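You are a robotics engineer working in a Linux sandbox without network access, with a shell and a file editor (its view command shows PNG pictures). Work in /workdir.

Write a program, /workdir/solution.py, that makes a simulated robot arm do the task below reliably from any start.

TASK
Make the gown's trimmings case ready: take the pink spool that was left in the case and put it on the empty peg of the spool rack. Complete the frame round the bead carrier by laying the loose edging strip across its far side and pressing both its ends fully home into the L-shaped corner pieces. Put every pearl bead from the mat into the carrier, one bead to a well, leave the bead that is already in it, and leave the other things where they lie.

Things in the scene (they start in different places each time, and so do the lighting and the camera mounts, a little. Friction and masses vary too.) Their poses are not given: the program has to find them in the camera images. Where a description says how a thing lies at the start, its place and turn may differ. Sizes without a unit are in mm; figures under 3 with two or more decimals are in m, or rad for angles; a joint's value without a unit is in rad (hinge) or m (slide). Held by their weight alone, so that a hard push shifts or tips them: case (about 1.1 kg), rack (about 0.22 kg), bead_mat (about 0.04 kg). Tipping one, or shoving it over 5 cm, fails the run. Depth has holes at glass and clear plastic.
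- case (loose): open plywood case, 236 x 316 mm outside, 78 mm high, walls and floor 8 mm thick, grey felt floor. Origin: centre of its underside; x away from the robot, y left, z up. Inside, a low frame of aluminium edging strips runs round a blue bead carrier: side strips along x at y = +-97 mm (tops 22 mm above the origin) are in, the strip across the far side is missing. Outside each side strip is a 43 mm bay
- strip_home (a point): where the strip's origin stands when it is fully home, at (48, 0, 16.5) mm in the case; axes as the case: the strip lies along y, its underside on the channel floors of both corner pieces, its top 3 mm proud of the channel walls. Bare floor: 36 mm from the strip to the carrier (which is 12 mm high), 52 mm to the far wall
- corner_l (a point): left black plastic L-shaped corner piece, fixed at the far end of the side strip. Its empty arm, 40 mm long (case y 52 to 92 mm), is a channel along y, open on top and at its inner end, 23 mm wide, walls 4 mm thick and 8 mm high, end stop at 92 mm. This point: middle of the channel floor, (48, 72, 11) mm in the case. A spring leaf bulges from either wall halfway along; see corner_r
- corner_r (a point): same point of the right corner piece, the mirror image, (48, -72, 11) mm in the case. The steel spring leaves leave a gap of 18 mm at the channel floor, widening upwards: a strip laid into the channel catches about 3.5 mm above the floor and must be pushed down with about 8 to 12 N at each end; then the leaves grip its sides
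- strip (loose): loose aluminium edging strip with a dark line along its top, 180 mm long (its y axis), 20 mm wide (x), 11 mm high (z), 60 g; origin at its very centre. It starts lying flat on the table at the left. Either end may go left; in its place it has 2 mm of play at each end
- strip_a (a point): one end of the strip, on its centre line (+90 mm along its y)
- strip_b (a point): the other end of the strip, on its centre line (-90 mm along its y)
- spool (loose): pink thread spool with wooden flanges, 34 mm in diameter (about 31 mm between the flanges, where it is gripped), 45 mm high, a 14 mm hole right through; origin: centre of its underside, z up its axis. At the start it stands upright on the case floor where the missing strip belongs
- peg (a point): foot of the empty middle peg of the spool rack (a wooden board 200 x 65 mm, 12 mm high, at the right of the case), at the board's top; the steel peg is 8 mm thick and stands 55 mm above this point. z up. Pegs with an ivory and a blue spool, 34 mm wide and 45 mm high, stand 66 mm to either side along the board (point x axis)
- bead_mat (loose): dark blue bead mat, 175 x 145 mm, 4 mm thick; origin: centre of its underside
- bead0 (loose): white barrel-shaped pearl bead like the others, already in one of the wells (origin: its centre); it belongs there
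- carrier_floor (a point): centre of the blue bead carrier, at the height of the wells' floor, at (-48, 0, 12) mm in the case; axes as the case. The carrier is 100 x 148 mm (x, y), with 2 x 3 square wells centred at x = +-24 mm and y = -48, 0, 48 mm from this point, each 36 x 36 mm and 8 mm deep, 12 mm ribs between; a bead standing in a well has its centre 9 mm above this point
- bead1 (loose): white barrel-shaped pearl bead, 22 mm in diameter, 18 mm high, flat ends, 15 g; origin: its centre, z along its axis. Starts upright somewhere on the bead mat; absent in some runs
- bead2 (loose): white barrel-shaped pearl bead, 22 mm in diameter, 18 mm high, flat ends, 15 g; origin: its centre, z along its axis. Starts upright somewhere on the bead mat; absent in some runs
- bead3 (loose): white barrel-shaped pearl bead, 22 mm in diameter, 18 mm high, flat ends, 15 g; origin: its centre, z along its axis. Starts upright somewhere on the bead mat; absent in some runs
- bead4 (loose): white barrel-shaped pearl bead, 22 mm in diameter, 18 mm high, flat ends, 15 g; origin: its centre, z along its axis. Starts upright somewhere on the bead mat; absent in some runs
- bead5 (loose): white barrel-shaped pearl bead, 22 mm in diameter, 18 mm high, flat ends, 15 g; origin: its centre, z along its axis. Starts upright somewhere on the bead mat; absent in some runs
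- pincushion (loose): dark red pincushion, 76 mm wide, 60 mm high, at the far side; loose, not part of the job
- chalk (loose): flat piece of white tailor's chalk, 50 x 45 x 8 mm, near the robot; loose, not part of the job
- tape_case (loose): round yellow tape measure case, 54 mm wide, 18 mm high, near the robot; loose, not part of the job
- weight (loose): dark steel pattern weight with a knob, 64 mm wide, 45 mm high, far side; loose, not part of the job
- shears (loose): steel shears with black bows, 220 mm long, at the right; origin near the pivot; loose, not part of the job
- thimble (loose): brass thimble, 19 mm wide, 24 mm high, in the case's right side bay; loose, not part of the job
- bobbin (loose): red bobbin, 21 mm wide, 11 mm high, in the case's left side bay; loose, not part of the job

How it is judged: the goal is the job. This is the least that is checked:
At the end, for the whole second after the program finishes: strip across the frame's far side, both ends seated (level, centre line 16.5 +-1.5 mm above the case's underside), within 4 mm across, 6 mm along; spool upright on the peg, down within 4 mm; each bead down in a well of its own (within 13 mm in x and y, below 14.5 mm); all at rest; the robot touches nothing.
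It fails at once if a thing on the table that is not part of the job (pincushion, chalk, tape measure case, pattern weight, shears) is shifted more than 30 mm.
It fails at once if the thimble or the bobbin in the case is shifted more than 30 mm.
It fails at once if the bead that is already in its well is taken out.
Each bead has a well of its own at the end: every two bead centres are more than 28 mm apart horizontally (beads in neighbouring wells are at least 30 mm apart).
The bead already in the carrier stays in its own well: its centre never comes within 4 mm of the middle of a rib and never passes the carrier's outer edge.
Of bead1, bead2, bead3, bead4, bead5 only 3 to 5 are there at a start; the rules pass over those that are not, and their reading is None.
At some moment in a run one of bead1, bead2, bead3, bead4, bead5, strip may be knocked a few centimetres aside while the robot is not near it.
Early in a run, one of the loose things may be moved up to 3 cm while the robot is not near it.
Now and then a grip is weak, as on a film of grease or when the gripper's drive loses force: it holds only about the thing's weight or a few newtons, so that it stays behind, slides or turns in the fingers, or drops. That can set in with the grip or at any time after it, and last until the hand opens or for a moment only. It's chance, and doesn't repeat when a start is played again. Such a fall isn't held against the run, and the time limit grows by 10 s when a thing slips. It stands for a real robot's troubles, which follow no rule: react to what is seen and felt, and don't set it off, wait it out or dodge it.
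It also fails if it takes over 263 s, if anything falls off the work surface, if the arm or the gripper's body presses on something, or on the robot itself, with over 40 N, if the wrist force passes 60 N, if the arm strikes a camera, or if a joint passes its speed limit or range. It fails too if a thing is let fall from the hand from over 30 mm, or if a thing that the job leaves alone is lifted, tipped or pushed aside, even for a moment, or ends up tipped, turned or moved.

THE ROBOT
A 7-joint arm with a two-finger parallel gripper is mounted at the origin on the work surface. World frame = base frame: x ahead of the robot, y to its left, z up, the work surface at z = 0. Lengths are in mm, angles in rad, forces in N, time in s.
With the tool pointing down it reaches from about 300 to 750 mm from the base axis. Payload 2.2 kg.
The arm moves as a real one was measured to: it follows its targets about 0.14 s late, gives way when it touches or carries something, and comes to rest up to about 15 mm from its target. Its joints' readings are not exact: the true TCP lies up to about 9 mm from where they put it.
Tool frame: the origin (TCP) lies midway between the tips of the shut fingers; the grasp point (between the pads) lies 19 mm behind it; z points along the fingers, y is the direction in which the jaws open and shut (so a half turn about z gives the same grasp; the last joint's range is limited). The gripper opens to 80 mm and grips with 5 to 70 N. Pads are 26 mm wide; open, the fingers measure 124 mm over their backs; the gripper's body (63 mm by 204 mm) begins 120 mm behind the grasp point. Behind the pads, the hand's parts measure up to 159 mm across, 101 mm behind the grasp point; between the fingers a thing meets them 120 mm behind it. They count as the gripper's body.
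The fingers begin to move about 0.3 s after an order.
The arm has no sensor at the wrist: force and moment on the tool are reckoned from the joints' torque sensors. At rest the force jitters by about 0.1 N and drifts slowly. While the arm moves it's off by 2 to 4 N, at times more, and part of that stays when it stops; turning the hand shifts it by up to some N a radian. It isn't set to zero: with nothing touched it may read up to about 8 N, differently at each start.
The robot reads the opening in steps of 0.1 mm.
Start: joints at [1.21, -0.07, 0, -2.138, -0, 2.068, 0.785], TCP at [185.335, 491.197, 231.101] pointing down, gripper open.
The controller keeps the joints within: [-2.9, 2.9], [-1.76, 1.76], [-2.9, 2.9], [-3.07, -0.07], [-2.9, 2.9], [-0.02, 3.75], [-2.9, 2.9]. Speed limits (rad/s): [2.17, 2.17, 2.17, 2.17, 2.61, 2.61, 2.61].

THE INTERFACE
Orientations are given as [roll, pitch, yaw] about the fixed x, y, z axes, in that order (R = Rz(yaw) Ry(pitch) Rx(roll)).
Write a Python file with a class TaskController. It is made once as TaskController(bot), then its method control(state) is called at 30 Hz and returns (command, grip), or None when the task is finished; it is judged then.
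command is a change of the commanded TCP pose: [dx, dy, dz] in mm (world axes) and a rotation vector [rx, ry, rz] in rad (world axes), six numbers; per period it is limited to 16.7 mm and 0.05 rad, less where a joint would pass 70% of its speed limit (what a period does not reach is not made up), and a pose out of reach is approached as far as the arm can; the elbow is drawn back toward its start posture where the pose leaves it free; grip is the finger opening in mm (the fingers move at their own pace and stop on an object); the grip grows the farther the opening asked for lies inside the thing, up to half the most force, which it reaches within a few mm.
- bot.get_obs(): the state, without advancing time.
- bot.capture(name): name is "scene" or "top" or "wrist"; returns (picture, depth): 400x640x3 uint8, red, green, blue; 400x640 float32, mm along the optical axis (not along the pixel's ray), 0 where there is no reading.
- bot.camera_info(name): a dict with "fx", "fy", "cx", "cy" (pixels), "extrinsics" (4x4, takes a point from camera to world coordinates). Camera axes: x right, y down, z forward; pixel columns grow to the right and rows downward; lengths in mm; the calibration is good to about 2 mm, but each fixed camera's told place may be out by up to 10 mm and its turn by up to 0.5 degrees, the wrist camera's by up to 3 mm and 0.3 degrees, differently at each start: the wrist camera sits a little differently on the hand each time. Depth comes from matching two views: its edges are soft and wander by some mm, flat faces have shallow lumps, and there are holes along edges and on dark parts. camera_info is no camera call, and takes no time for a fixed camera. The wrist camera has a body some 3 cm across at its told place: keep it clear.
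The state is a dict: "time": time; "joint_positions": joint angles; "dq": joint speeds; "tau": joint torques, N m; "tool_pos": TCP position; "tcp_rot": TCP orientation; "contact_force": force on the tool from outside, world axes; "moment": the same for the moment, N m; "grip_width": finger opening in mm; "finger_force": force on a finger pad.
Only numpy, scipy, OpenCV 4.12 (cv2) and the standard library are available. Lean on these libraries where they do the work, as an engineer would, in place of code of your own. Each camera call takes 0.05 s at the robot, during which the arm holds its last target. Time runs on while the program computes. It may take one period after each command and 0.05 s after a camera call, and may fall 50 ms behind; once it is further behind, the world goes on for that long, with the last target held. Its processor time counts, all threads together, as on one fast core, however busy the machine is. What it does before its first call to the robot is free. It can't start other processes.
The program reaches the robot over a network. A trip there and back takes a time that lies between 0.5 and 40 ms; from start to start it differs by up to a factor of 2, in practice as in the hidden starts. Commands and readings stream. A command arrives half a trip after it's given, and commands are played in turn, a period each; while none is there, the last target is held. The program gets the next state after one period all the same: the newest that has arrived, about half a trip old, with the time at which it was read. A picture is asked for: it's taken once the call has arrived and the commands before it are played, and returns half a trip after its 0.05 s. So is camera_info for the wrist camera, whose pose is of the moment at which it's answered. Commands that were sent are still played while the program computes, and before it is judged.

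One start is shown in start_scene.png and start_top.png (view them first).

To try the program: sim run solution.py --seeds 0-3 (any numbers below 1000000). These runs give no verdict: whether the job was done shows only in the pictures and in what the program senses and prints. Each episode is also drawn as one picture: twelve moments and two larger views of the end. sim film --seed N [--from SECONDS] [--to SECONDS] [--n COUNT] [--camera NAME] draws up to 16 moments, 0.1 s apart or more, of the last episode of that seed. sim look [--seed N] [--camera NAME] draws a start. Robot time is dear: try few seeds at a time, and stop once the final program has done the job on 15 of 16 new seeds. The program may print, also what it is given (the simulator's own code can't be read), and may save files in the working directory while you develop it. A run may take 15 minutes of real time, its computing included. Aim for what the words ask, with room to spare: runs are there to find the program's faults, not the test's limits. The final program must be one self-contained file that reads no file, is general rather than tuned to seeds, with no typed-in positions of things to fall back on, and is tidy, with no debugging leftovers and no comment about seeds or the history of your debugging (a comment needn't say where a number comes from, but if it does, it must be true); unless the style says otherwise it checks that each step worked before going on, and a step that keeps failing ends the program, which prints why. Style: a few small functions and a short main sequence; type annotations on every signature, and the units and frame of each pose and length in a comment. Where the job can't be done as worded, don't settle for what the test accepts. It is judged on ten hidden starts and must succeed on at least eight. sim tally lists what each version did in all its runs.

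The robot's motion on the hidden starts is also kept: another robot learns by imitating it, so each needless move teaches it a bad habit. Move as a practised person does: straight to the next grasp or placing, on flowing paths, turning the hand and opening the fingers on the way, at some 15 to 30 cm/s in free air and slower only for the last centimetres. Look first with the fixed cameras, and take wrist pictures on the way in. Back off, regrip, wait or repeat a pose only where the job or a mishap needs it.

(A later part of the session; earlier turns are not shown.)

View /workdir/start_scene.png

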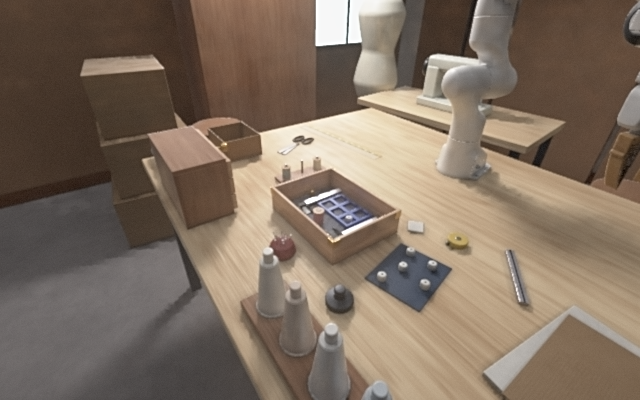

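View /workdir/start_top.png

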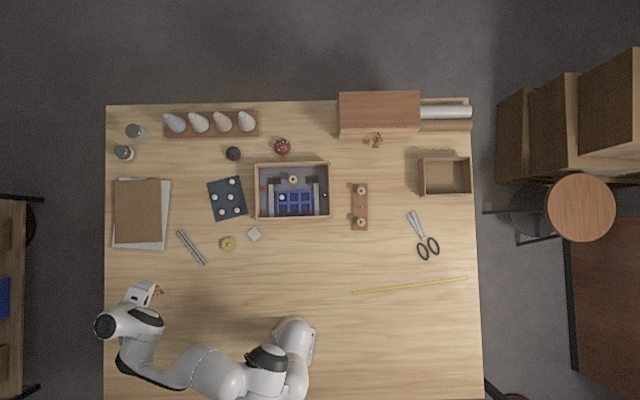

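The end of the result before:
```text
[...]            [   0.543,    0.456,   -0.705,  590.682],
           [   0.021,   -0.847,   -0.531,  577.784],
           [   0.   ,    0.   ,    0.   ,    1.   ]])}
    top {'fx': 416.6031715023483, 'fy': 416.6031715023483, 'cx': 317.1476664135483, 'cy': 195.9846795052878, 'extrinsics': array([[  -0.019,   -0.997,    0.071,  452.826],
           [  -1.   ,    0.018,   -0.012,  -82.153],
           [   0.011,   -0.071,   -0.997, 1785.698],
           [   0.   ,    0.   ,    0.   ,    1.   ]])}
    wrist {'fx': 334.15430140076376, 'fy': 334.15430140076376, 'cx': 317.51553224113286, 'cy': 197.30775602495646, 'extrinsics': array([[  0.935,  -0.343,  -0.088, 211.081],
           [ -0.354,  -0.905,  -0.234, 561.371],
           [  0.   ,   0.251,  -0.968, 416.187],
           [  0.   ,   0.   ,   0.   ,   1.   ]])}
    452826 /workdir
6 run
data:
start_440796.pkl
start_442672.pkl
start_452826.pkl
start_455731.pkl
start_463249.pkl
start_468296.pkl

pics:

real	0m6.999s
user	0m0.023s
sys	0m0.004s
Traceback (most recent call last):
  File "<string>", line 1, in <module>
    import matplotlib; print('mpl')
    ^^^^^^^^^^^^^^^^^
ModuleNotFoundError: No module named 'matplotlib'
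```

```bash
cd /workdir; cat > dev/v0.py <<'E'
import numpy as np, pickle, glob, cv2
rows=[];rows2=[]
def cloud(d,ci):
    v,u=np.mgrid[:400,:640]
    P=np.stack([(u-ci['cx'])/ci['fx']*d,(v-ci['cy'])/ci['fy']*d,d],-1)
    E=np.array(ci['extrinsics']);return P@E[:3,:3].T+E[:3,3]
for f in sorted(glob.glob('data/start_*.pkl')):
    D=pickle.load(open(f,'rb'))
    im,d,ci=D['top'];P=cloud(d,ci)
    z=cv2.applyColorMap(np.clip((P[...,2]+20)*2.2,0,255).astype(np.uint8),cv2.COLORMAP_TURBO);z[d==0]=0
    rows.append(cv2.resize(np.hstack([im[120:290,140:420,::-1],z[120:290,140:420]]),None,fx=3,fy=3,interpolation=cv2.INTER_CUBIC))
    im,d,ci=D['scene'];P=cloud(d,ci)
    z=cv2.applyColorMap(np.clip((P[...,2]+20)*2.2,0,255).astype(np.uint8),cv2.COLORMAP_TURBO);z[d==0]=0
    rows2.append(cv2.resize(np.hstack([im[130:340,240:580,::-1],z[130:340,240:580]]),None,fx=2.5,fy=2.5,interpolation=cv2.INTER_CUBIC))
cv2.imwrite('pics/a.png',np.vstack(rows[:3]));cv2.imwrite('pics/b.png',np.vstack(rows[3:]));cv2.imwrite('pics/c.png',np.vstack(rows2[:3]))
cv2.imwrite('pics/d.png',D['wrist'][0][...,::-1])
E
python3 dev/v0.py
```

View /workdir/pics/a.png

View /workdir/pics/b.png

View /workdir/pics/c.png

View /workdir/pics/d.png

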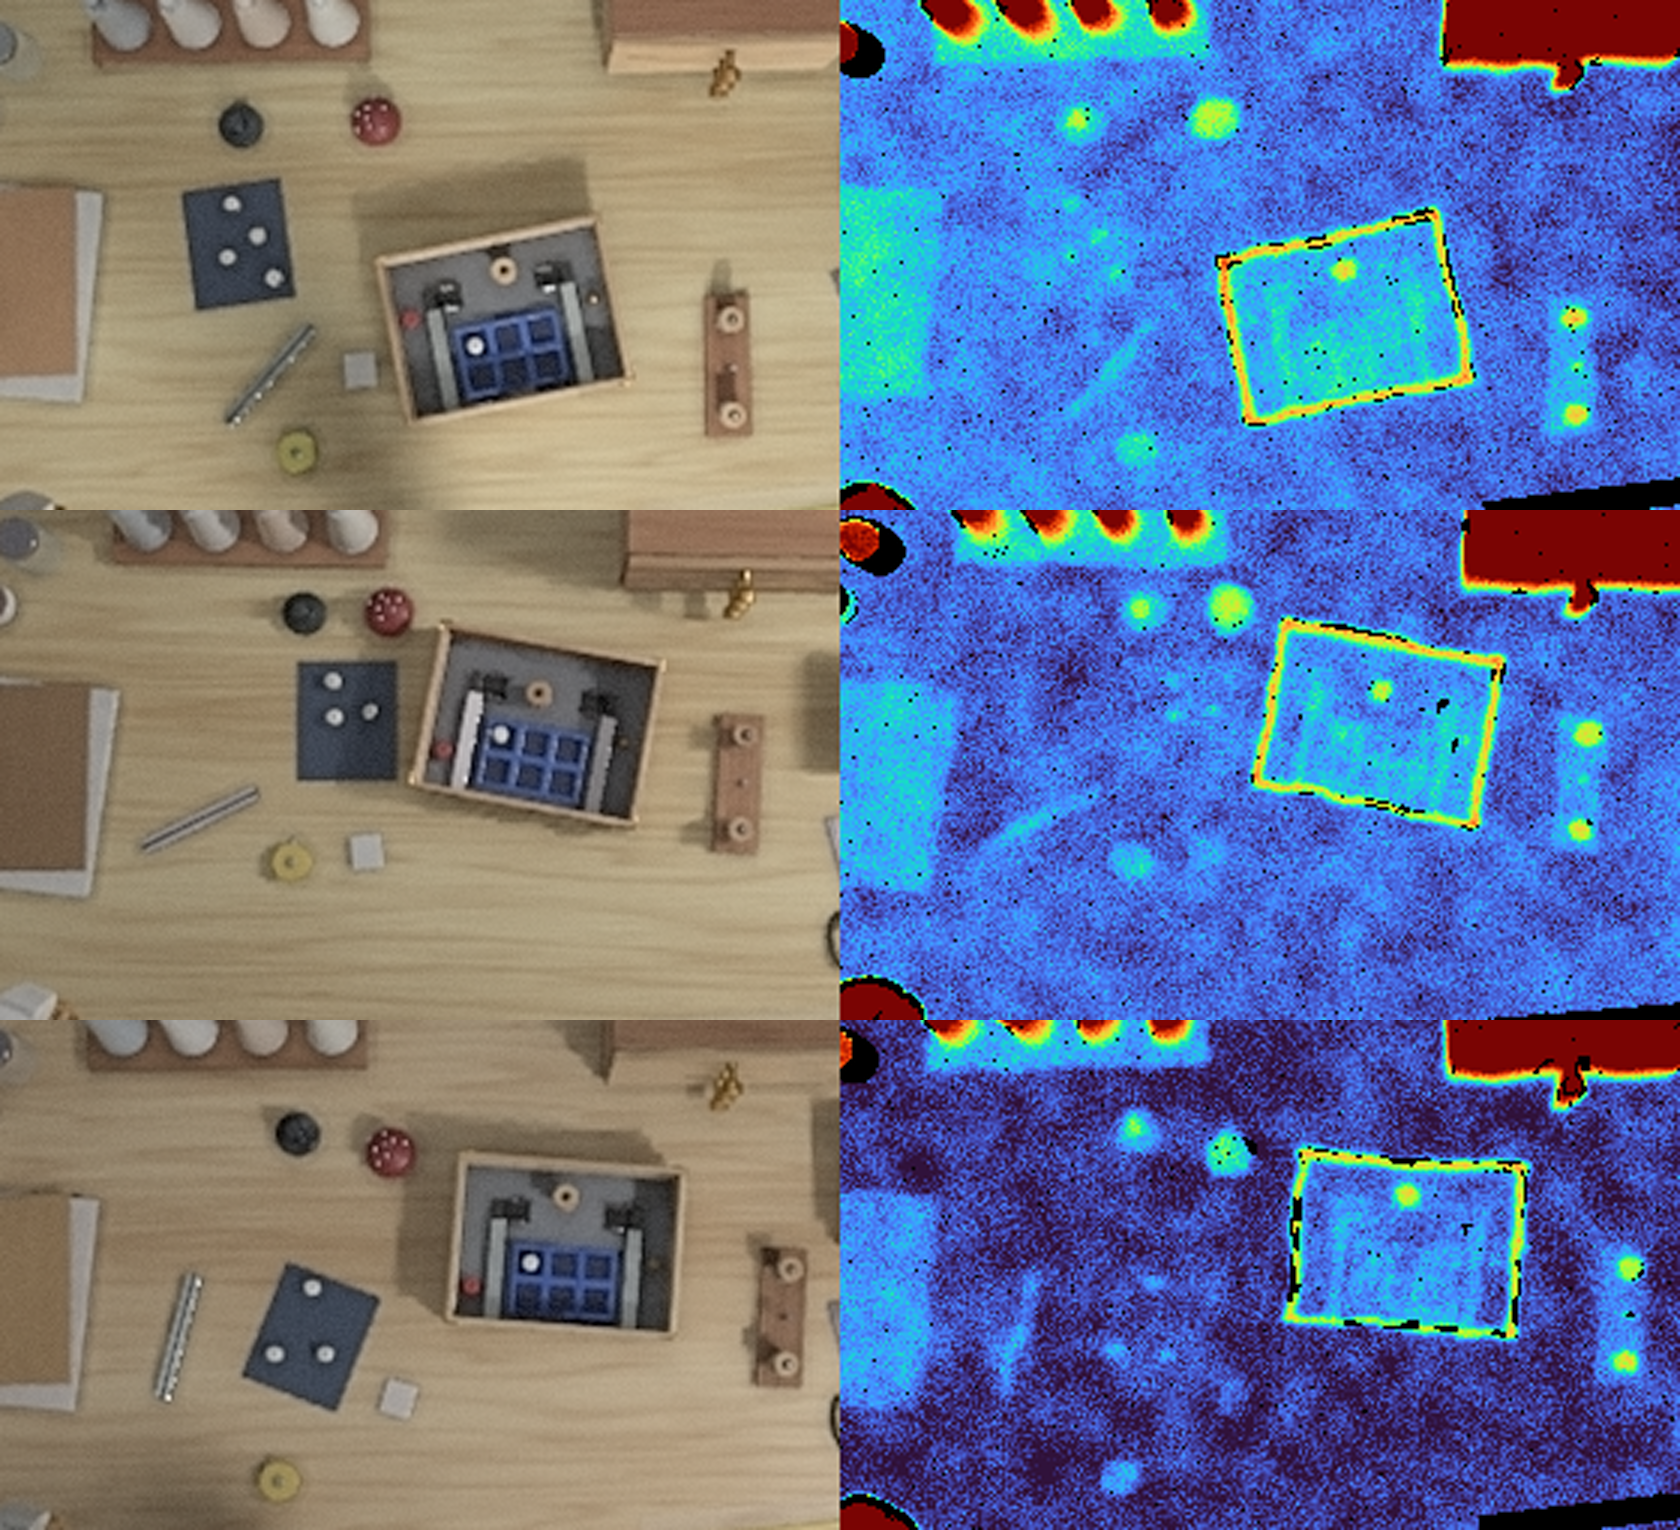

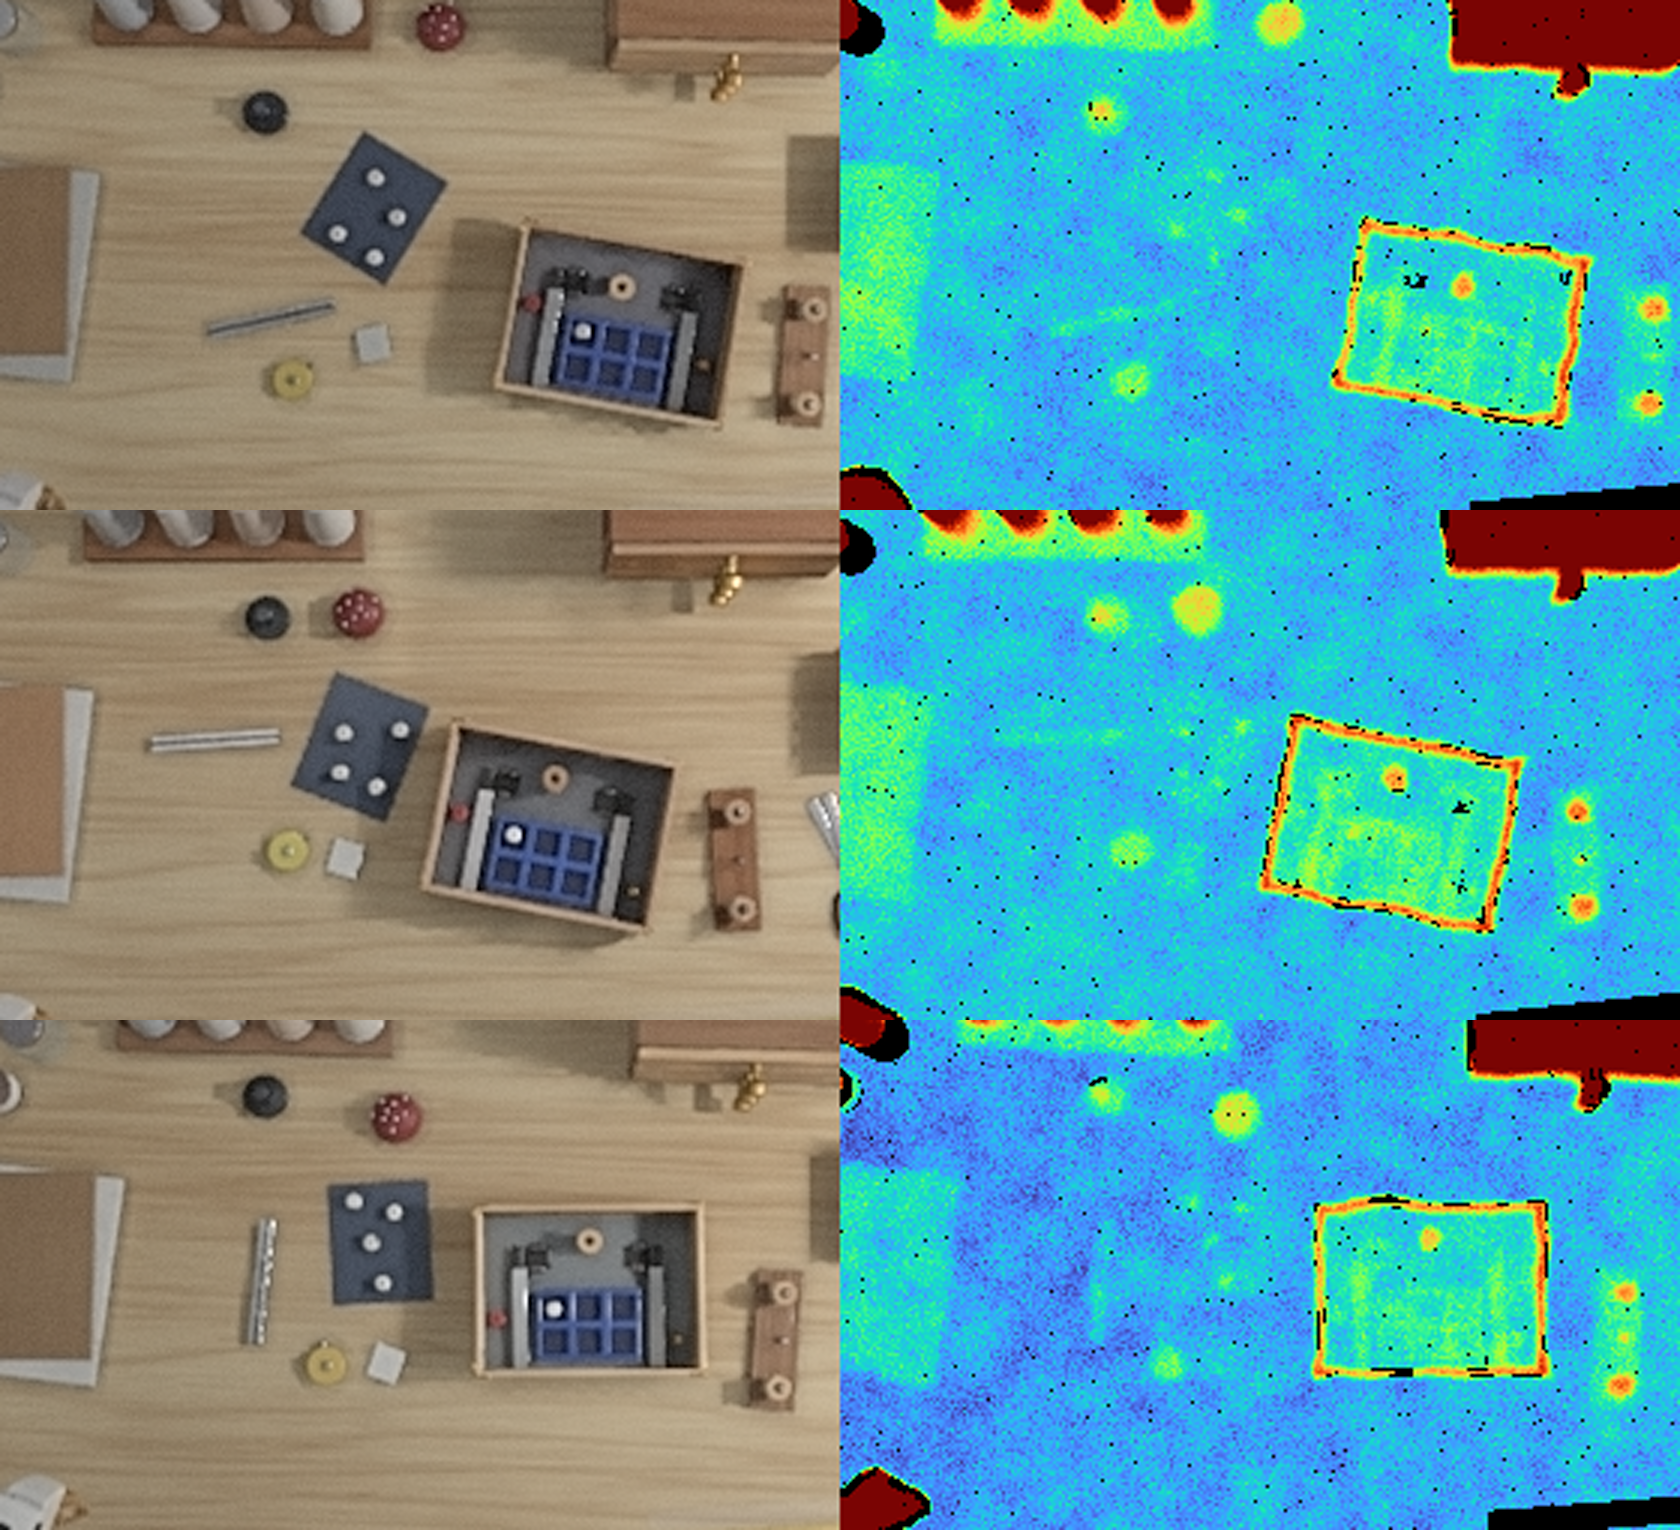

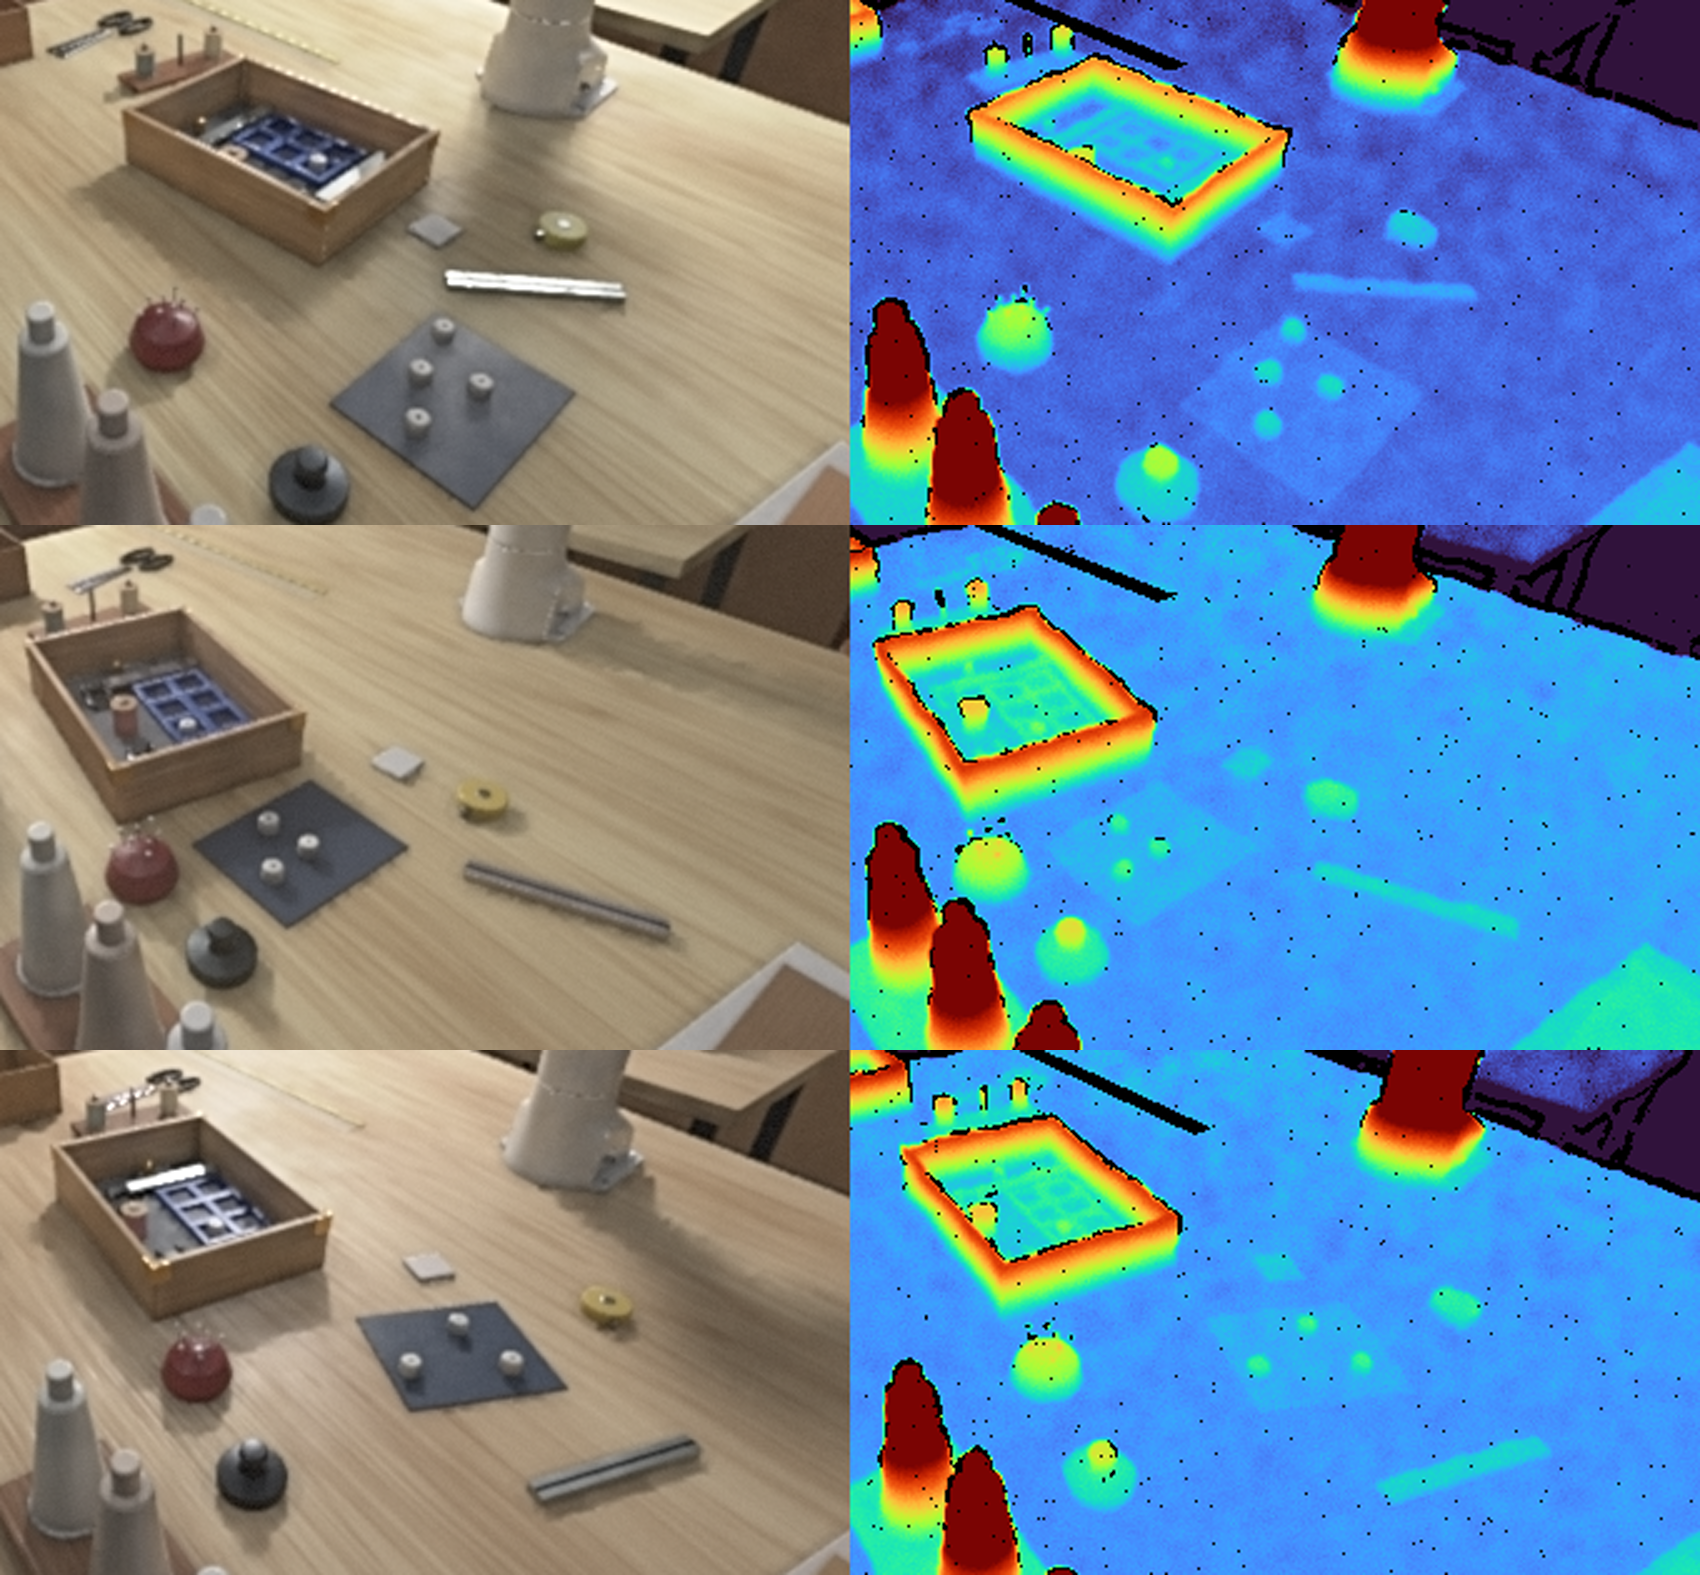

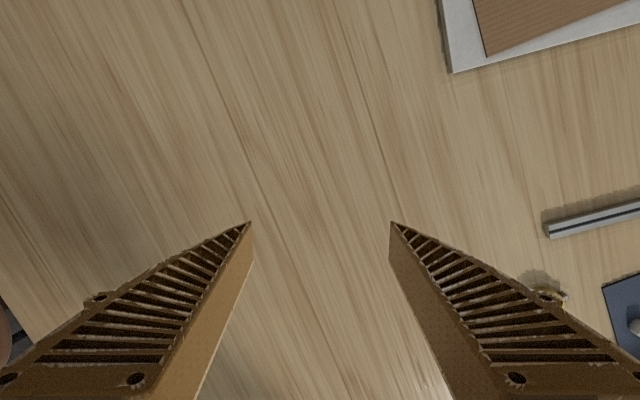

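```bash
cd /workdir; cat > dev/probe1.py <<'E'
import numpy as np, pickle, cv2
from scipy.spatial.transform import Rotation as Rot
def cloud(d,ci):
    v,u=np.mgrid[:400,:640]
    P=np.stack([(u-ci['cx'])/ci['fx']*d,(v-ci['cy'])/ci['fy']*d,d],-1)
    E=np.array(ci['extrinsics']);return P@E[:3,:3].T+E[:3,3]
class TaskController:
    def __init__(s,bot):
        s.bot=bot;s.g=None;s.log=[];s.pics=[];s.grip=80
    def control(s,st):
        s.st=st
        if s.g is None:
            s.p=np.array(st['tool_pos']);s.yaw=st['tcp_rot'][2];s.g=s.main()
        s.log.append((st,s.p.copy(),s.yaw,s.grip))
        return next(s.g,None)
    def move(s,p,yaw,T,wait=1.0,snap=()):
        p0,y0=s.p.copy(),s.yaw;n=int(T*30)
        for i in range(1,n+1):
            u=i/n;u=u**3*(10-15*u+6*u*u)
            q=p0+(np.array(p)-p0)*u;y=y0+(yaw-y0)*u
            c=np.r_[q-s.p,0,0,y-s.yaw];s.p=q;s.yaw=y
            yield c,s.grip
            if i in snap: s.snap('mov')
        for i in range(int(wait*30)): yield np.zeros(6),s.grip
    def snap(s,name):
        a=s.st;im,d=s.bot.capture('wrist');b=s.bot.get_obs();ci=s.bot.camera_info('wrist');c=s.bot.get_obs()
        s.pics.append((name,im,d,ci,a,b,c));print(name,a['time'],b['time'],c['time'],(a['tool_pos']-s.p).round(1),a['tcp_rot'].round(4),round(s.yaw,4),a['contact_force'].round(1),a['grip_width'])
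    def main(s):
        im,d=s.bot.capture('top');ci=s.bot.camera_info('top');P=cloud(d,ci);f=im.astype(float)
        tag='%d'%(abs(ci['extrinsics'][0,3])*1000)
        m=(f[...,2]>1.5*f[...,0])&(f[...,2]>70)&(d>0)&(P[...,2]>-20)&(abs(P[...,1])<500)
        c=np.median(P[m],0);print(c)
        s.snap('open')
        s.grip=40
        yield from s.move([430,330,130],0.4,2);s.snap('strip')
        yield from s.move([560,220,100],0.0,1.5);s.snap('mat')
        yield from s.move([c[0]+90,c[1],130],0,2,snap=(30,40));s.snap('case')
        yield from s.move([c[0]+90,c[1],80],0,1);s.snap('case2')
        s.grip=20
        yield from s.move([c[0]+90,c[1],100],1.57,2.5);s.snap('case3')
        s.grip=0
        yield from s.move([c[0],c[1],60],0,2.5);s.snap('case4')
        for k in range(6):
            yield from s.move(s.p+[1.5,0,0],0,.1,.4)
        for k in range(6):
            yield from s.move(s.p+[0,1.5,0],0,.1,.4)
        s.snap('case5')
        yield from s.move(s.p+[-18,-18,0],0,2,.5);s.snap('case6')
        yield from s.move([c[0],c[1],130],0,1,0)
        s.grip=31
        yield from s.move([500,-330,130],0,2);s.snap('rack')
        pickle.dump((s.log,s.pics),open('data/p1_%s.pkl'%tag,'wb'))
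E
time sim run dev/probe1.py --seeds 0-1
cat > dev/v1.py <<'E'
import numpy as np, pickle, glob, cv2,sys
from probe1 import cloud
for k,f in enumerate(sorted(glob.glob('data/p1_*'))):
    log,pics=pickle.load(open(f,'rb'));rows=[]
    for name,im,d,ci,*_ in pics:
        if name in('mov','case5','case6'):continue
        P=cloud(d,ci);z=cv2.applyColorMap(np.clip((P[...,2]+15)*3,0,255).astype(np.uint8),cv2.COLORMAP_TURBO);z[d==0]=0
        rows.append(np.hstack([im[...,::-1],z]))
    cv2.imwrite('pics/w%d_a.png'%k,np.vstack(rows[:4]));cv2.imwrite('pics/w%d_b.png'%k,np.vstack(rows[4:]))
E
python3 dev/v1.py; ls pics
```

View /workdir/pics/w0_a.png

View /workdir/pics/w0_b.png

```text
seed 0: ran (32.91 s, 0.06 s of it while the program computed)
  peaks (forces smoothed over 0.04 s; joint_speed as a share of its limit): {'wrist_N': 2.55, 'joint_speed': 0.44}
  printed:
    [ 419.33816137 -124.98094429   25.03705947]
    open 0.0 0.1583 0.1917 [0. 0. 0.] [-3.1415e+00  2.0000e-04  1.2090e+00] 1.209 [ 1.6  1.  -1.5] 80.497
    strip 3.1917 3.275 3.3167 [-4.2 -5.3 -1. ] [3.1337 0.0037 0.4196] 0.4 [ 7.8 -2.9 -3.2] 39.996
    mat 5.8167 5.9 5.9333 [-4.1 -1.  -2.1] [-3.1412e+00 -2.2000e-03  1.5900e-02] 0.0 [ 7.5 -5.9 -2.6] 39.996
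    mov 6.9333 7.0167 7.0583 [ 19.3  56.2 -13.4] [ 3.1389  0.0152 -0.015 ] 0.0 [ 8.4 -5.1 -2.9] 39.996
    mov 7.3917 7.475 7.5083 [ 14.6  53.4 -10.6] [-3.1405  0.0151 -0.0126] 0.0 [ 8.4 -4.  -3. ] 39.996
    case 9.175 9.2667 9.3 [ 6.5  2.8 -7.9] [-3.1355e+00  1.9000e-03 -1.0000e-02] 0.0 [ 7.5 -6.  -2. ] 39.996
    case2 11.3 11.3833 11.425 [-0.4  4.2 -0.8] [-3.1354  0.0074 -0.0095] 0.0 [ 6.7 -5.5 -2.5] 39.996
    case3 14.925 15.0083 15.0417 [ 2.6  4.6 -9.2] [ 3.1383 -0.0086  1.5546] 1.57 [-3.5  2.4 -2. ] 19.998
    case4 18.5417 18.6333 18.6667 [ 4.7  2.5 -6.5] [-3.131   0.0145  0.0158] 0.0 [ 7.7 -6.  -3. ] 0.505
    case5 24.6667 24.75 24.7833 [-0.6  1.2 -6.1] [-3.1324  0.0104  0.0141] 0.0 [ 7.4 -6.  -2.4] 0.505
    case6 27.2833 27.375 27.4083 [ 5.7  4.8 -6.4] [-3.1309  0.0143 -0.0126] 0.0 [ 8.2 -6.8 -3.5] 0.505
    rack 31.4083 31.4917 31.5333 [-3.1  2.7 -1.9] [ 3.1266e+00  1.7000e-03 -5.1000e-03] 0.0 [ 8.8 -6.  -1.4] 31.007
seed 1: ran (32.49 s, 0.06 s of it while the program computed)
  peaks (forces smoothed over 0.04 s; joint_speed as a share of its limit): {'wrist_N': 1.66, 'joint_speed': 0.44}
  printed:
    [420.57924287 -54.27379037  12.8967172 ]
    open 0.0 0.1333 0.15 [0. 0. 0.] [-3.1415e+00  2.0000e-04  1.2091e+00] 1.2091 [-0.4 -2.4 -0.4] 80.497
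    strip 3.15 3.2167 3.2417 [-4.2 -5.3 -1. ] [3.1338 0.0037 0.4196] 0.4 [-5.6 -0.8 -1.3] 39.996
    mat 5.7417 5.8083 5.825 [-4.1 -0.9 -2.1] [-3.141e+00 -2.100e-03  1.570e-02] 0.0 [-7.4 -1.8  1.5] 39.996
    mov 6.825 6.9 6.9167 [ 17.5  42.4 -13. ] [ 3.1395  0.0152 -0.0151] 0.0 [-7.4  0.3 -1. ] 39.996
    mov 7.25 7.3167 7.3333 [ 13.9  38.7 -10.3] [-3.1411  0.0161 -0.0142] 0.0 [-8.3 -0.3 -1.4] 39.996
    case 9.0 9.075 9.0917 [ 6.6  3.6 -6.7] [-3.1347  0.0094 -0.0129] 0.0 [-7.7 -1.7  0.4] 39.996
    case2 11.0917 11.1583 11.1833 [-0.9  3.8 -0.6] [-3.1377  0.0082 -0.0127] 0.0 [-4.5 -1.7 -0.4] 39.996
    case3 14.6833 14.75 14.7667 [ 2.   4.7 -9.3] [ 3.1398 -0.009   1.5543] 1.57 [ 1.8  1.3 -2.5] 19.998
    case4 18.2667 18.3417 18.3583 [ 4.3  3.6 -6.4] [-3.1318  0.0164  0.016 ] 0.0 [-5.7 -1.2 -0.6] 0.505
    case5 24.3583 24.425 24.45 [-2.6 -1.  -6. ] [-3.1331  0.0116  0.0111] 0.0 [-7.  -1.8  0. ] 0.505
    case6 26.95 27.0167 27.0333 [ 4.9  6.  -6.4] [-3.1314  0.0162 -0.0135] 0.0 [-5.9 -2.3 -1.8] 0.505
    rack 31.0333 31.1083 31.125 [-2.4  3.4 -2.2] [ 3.131e+00 -7.000e-04 -4.500e-03] 0.0 [-6.  -0.9 -0.9] 31.007
seed 0 drawn, picture: /workdir/pics/film_8_0.png
seed 1 drawn, picture: /workdir/pics/film_8_1.png
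2 run
a.png
b.png
c.png
d.png
film_8_0.png
film_8_1.png
w0_a.png
w0_b.png
w1_a.png
w1_b.png

real	0m25.175s
user	0m0.030s
sys	0m0.000s
```

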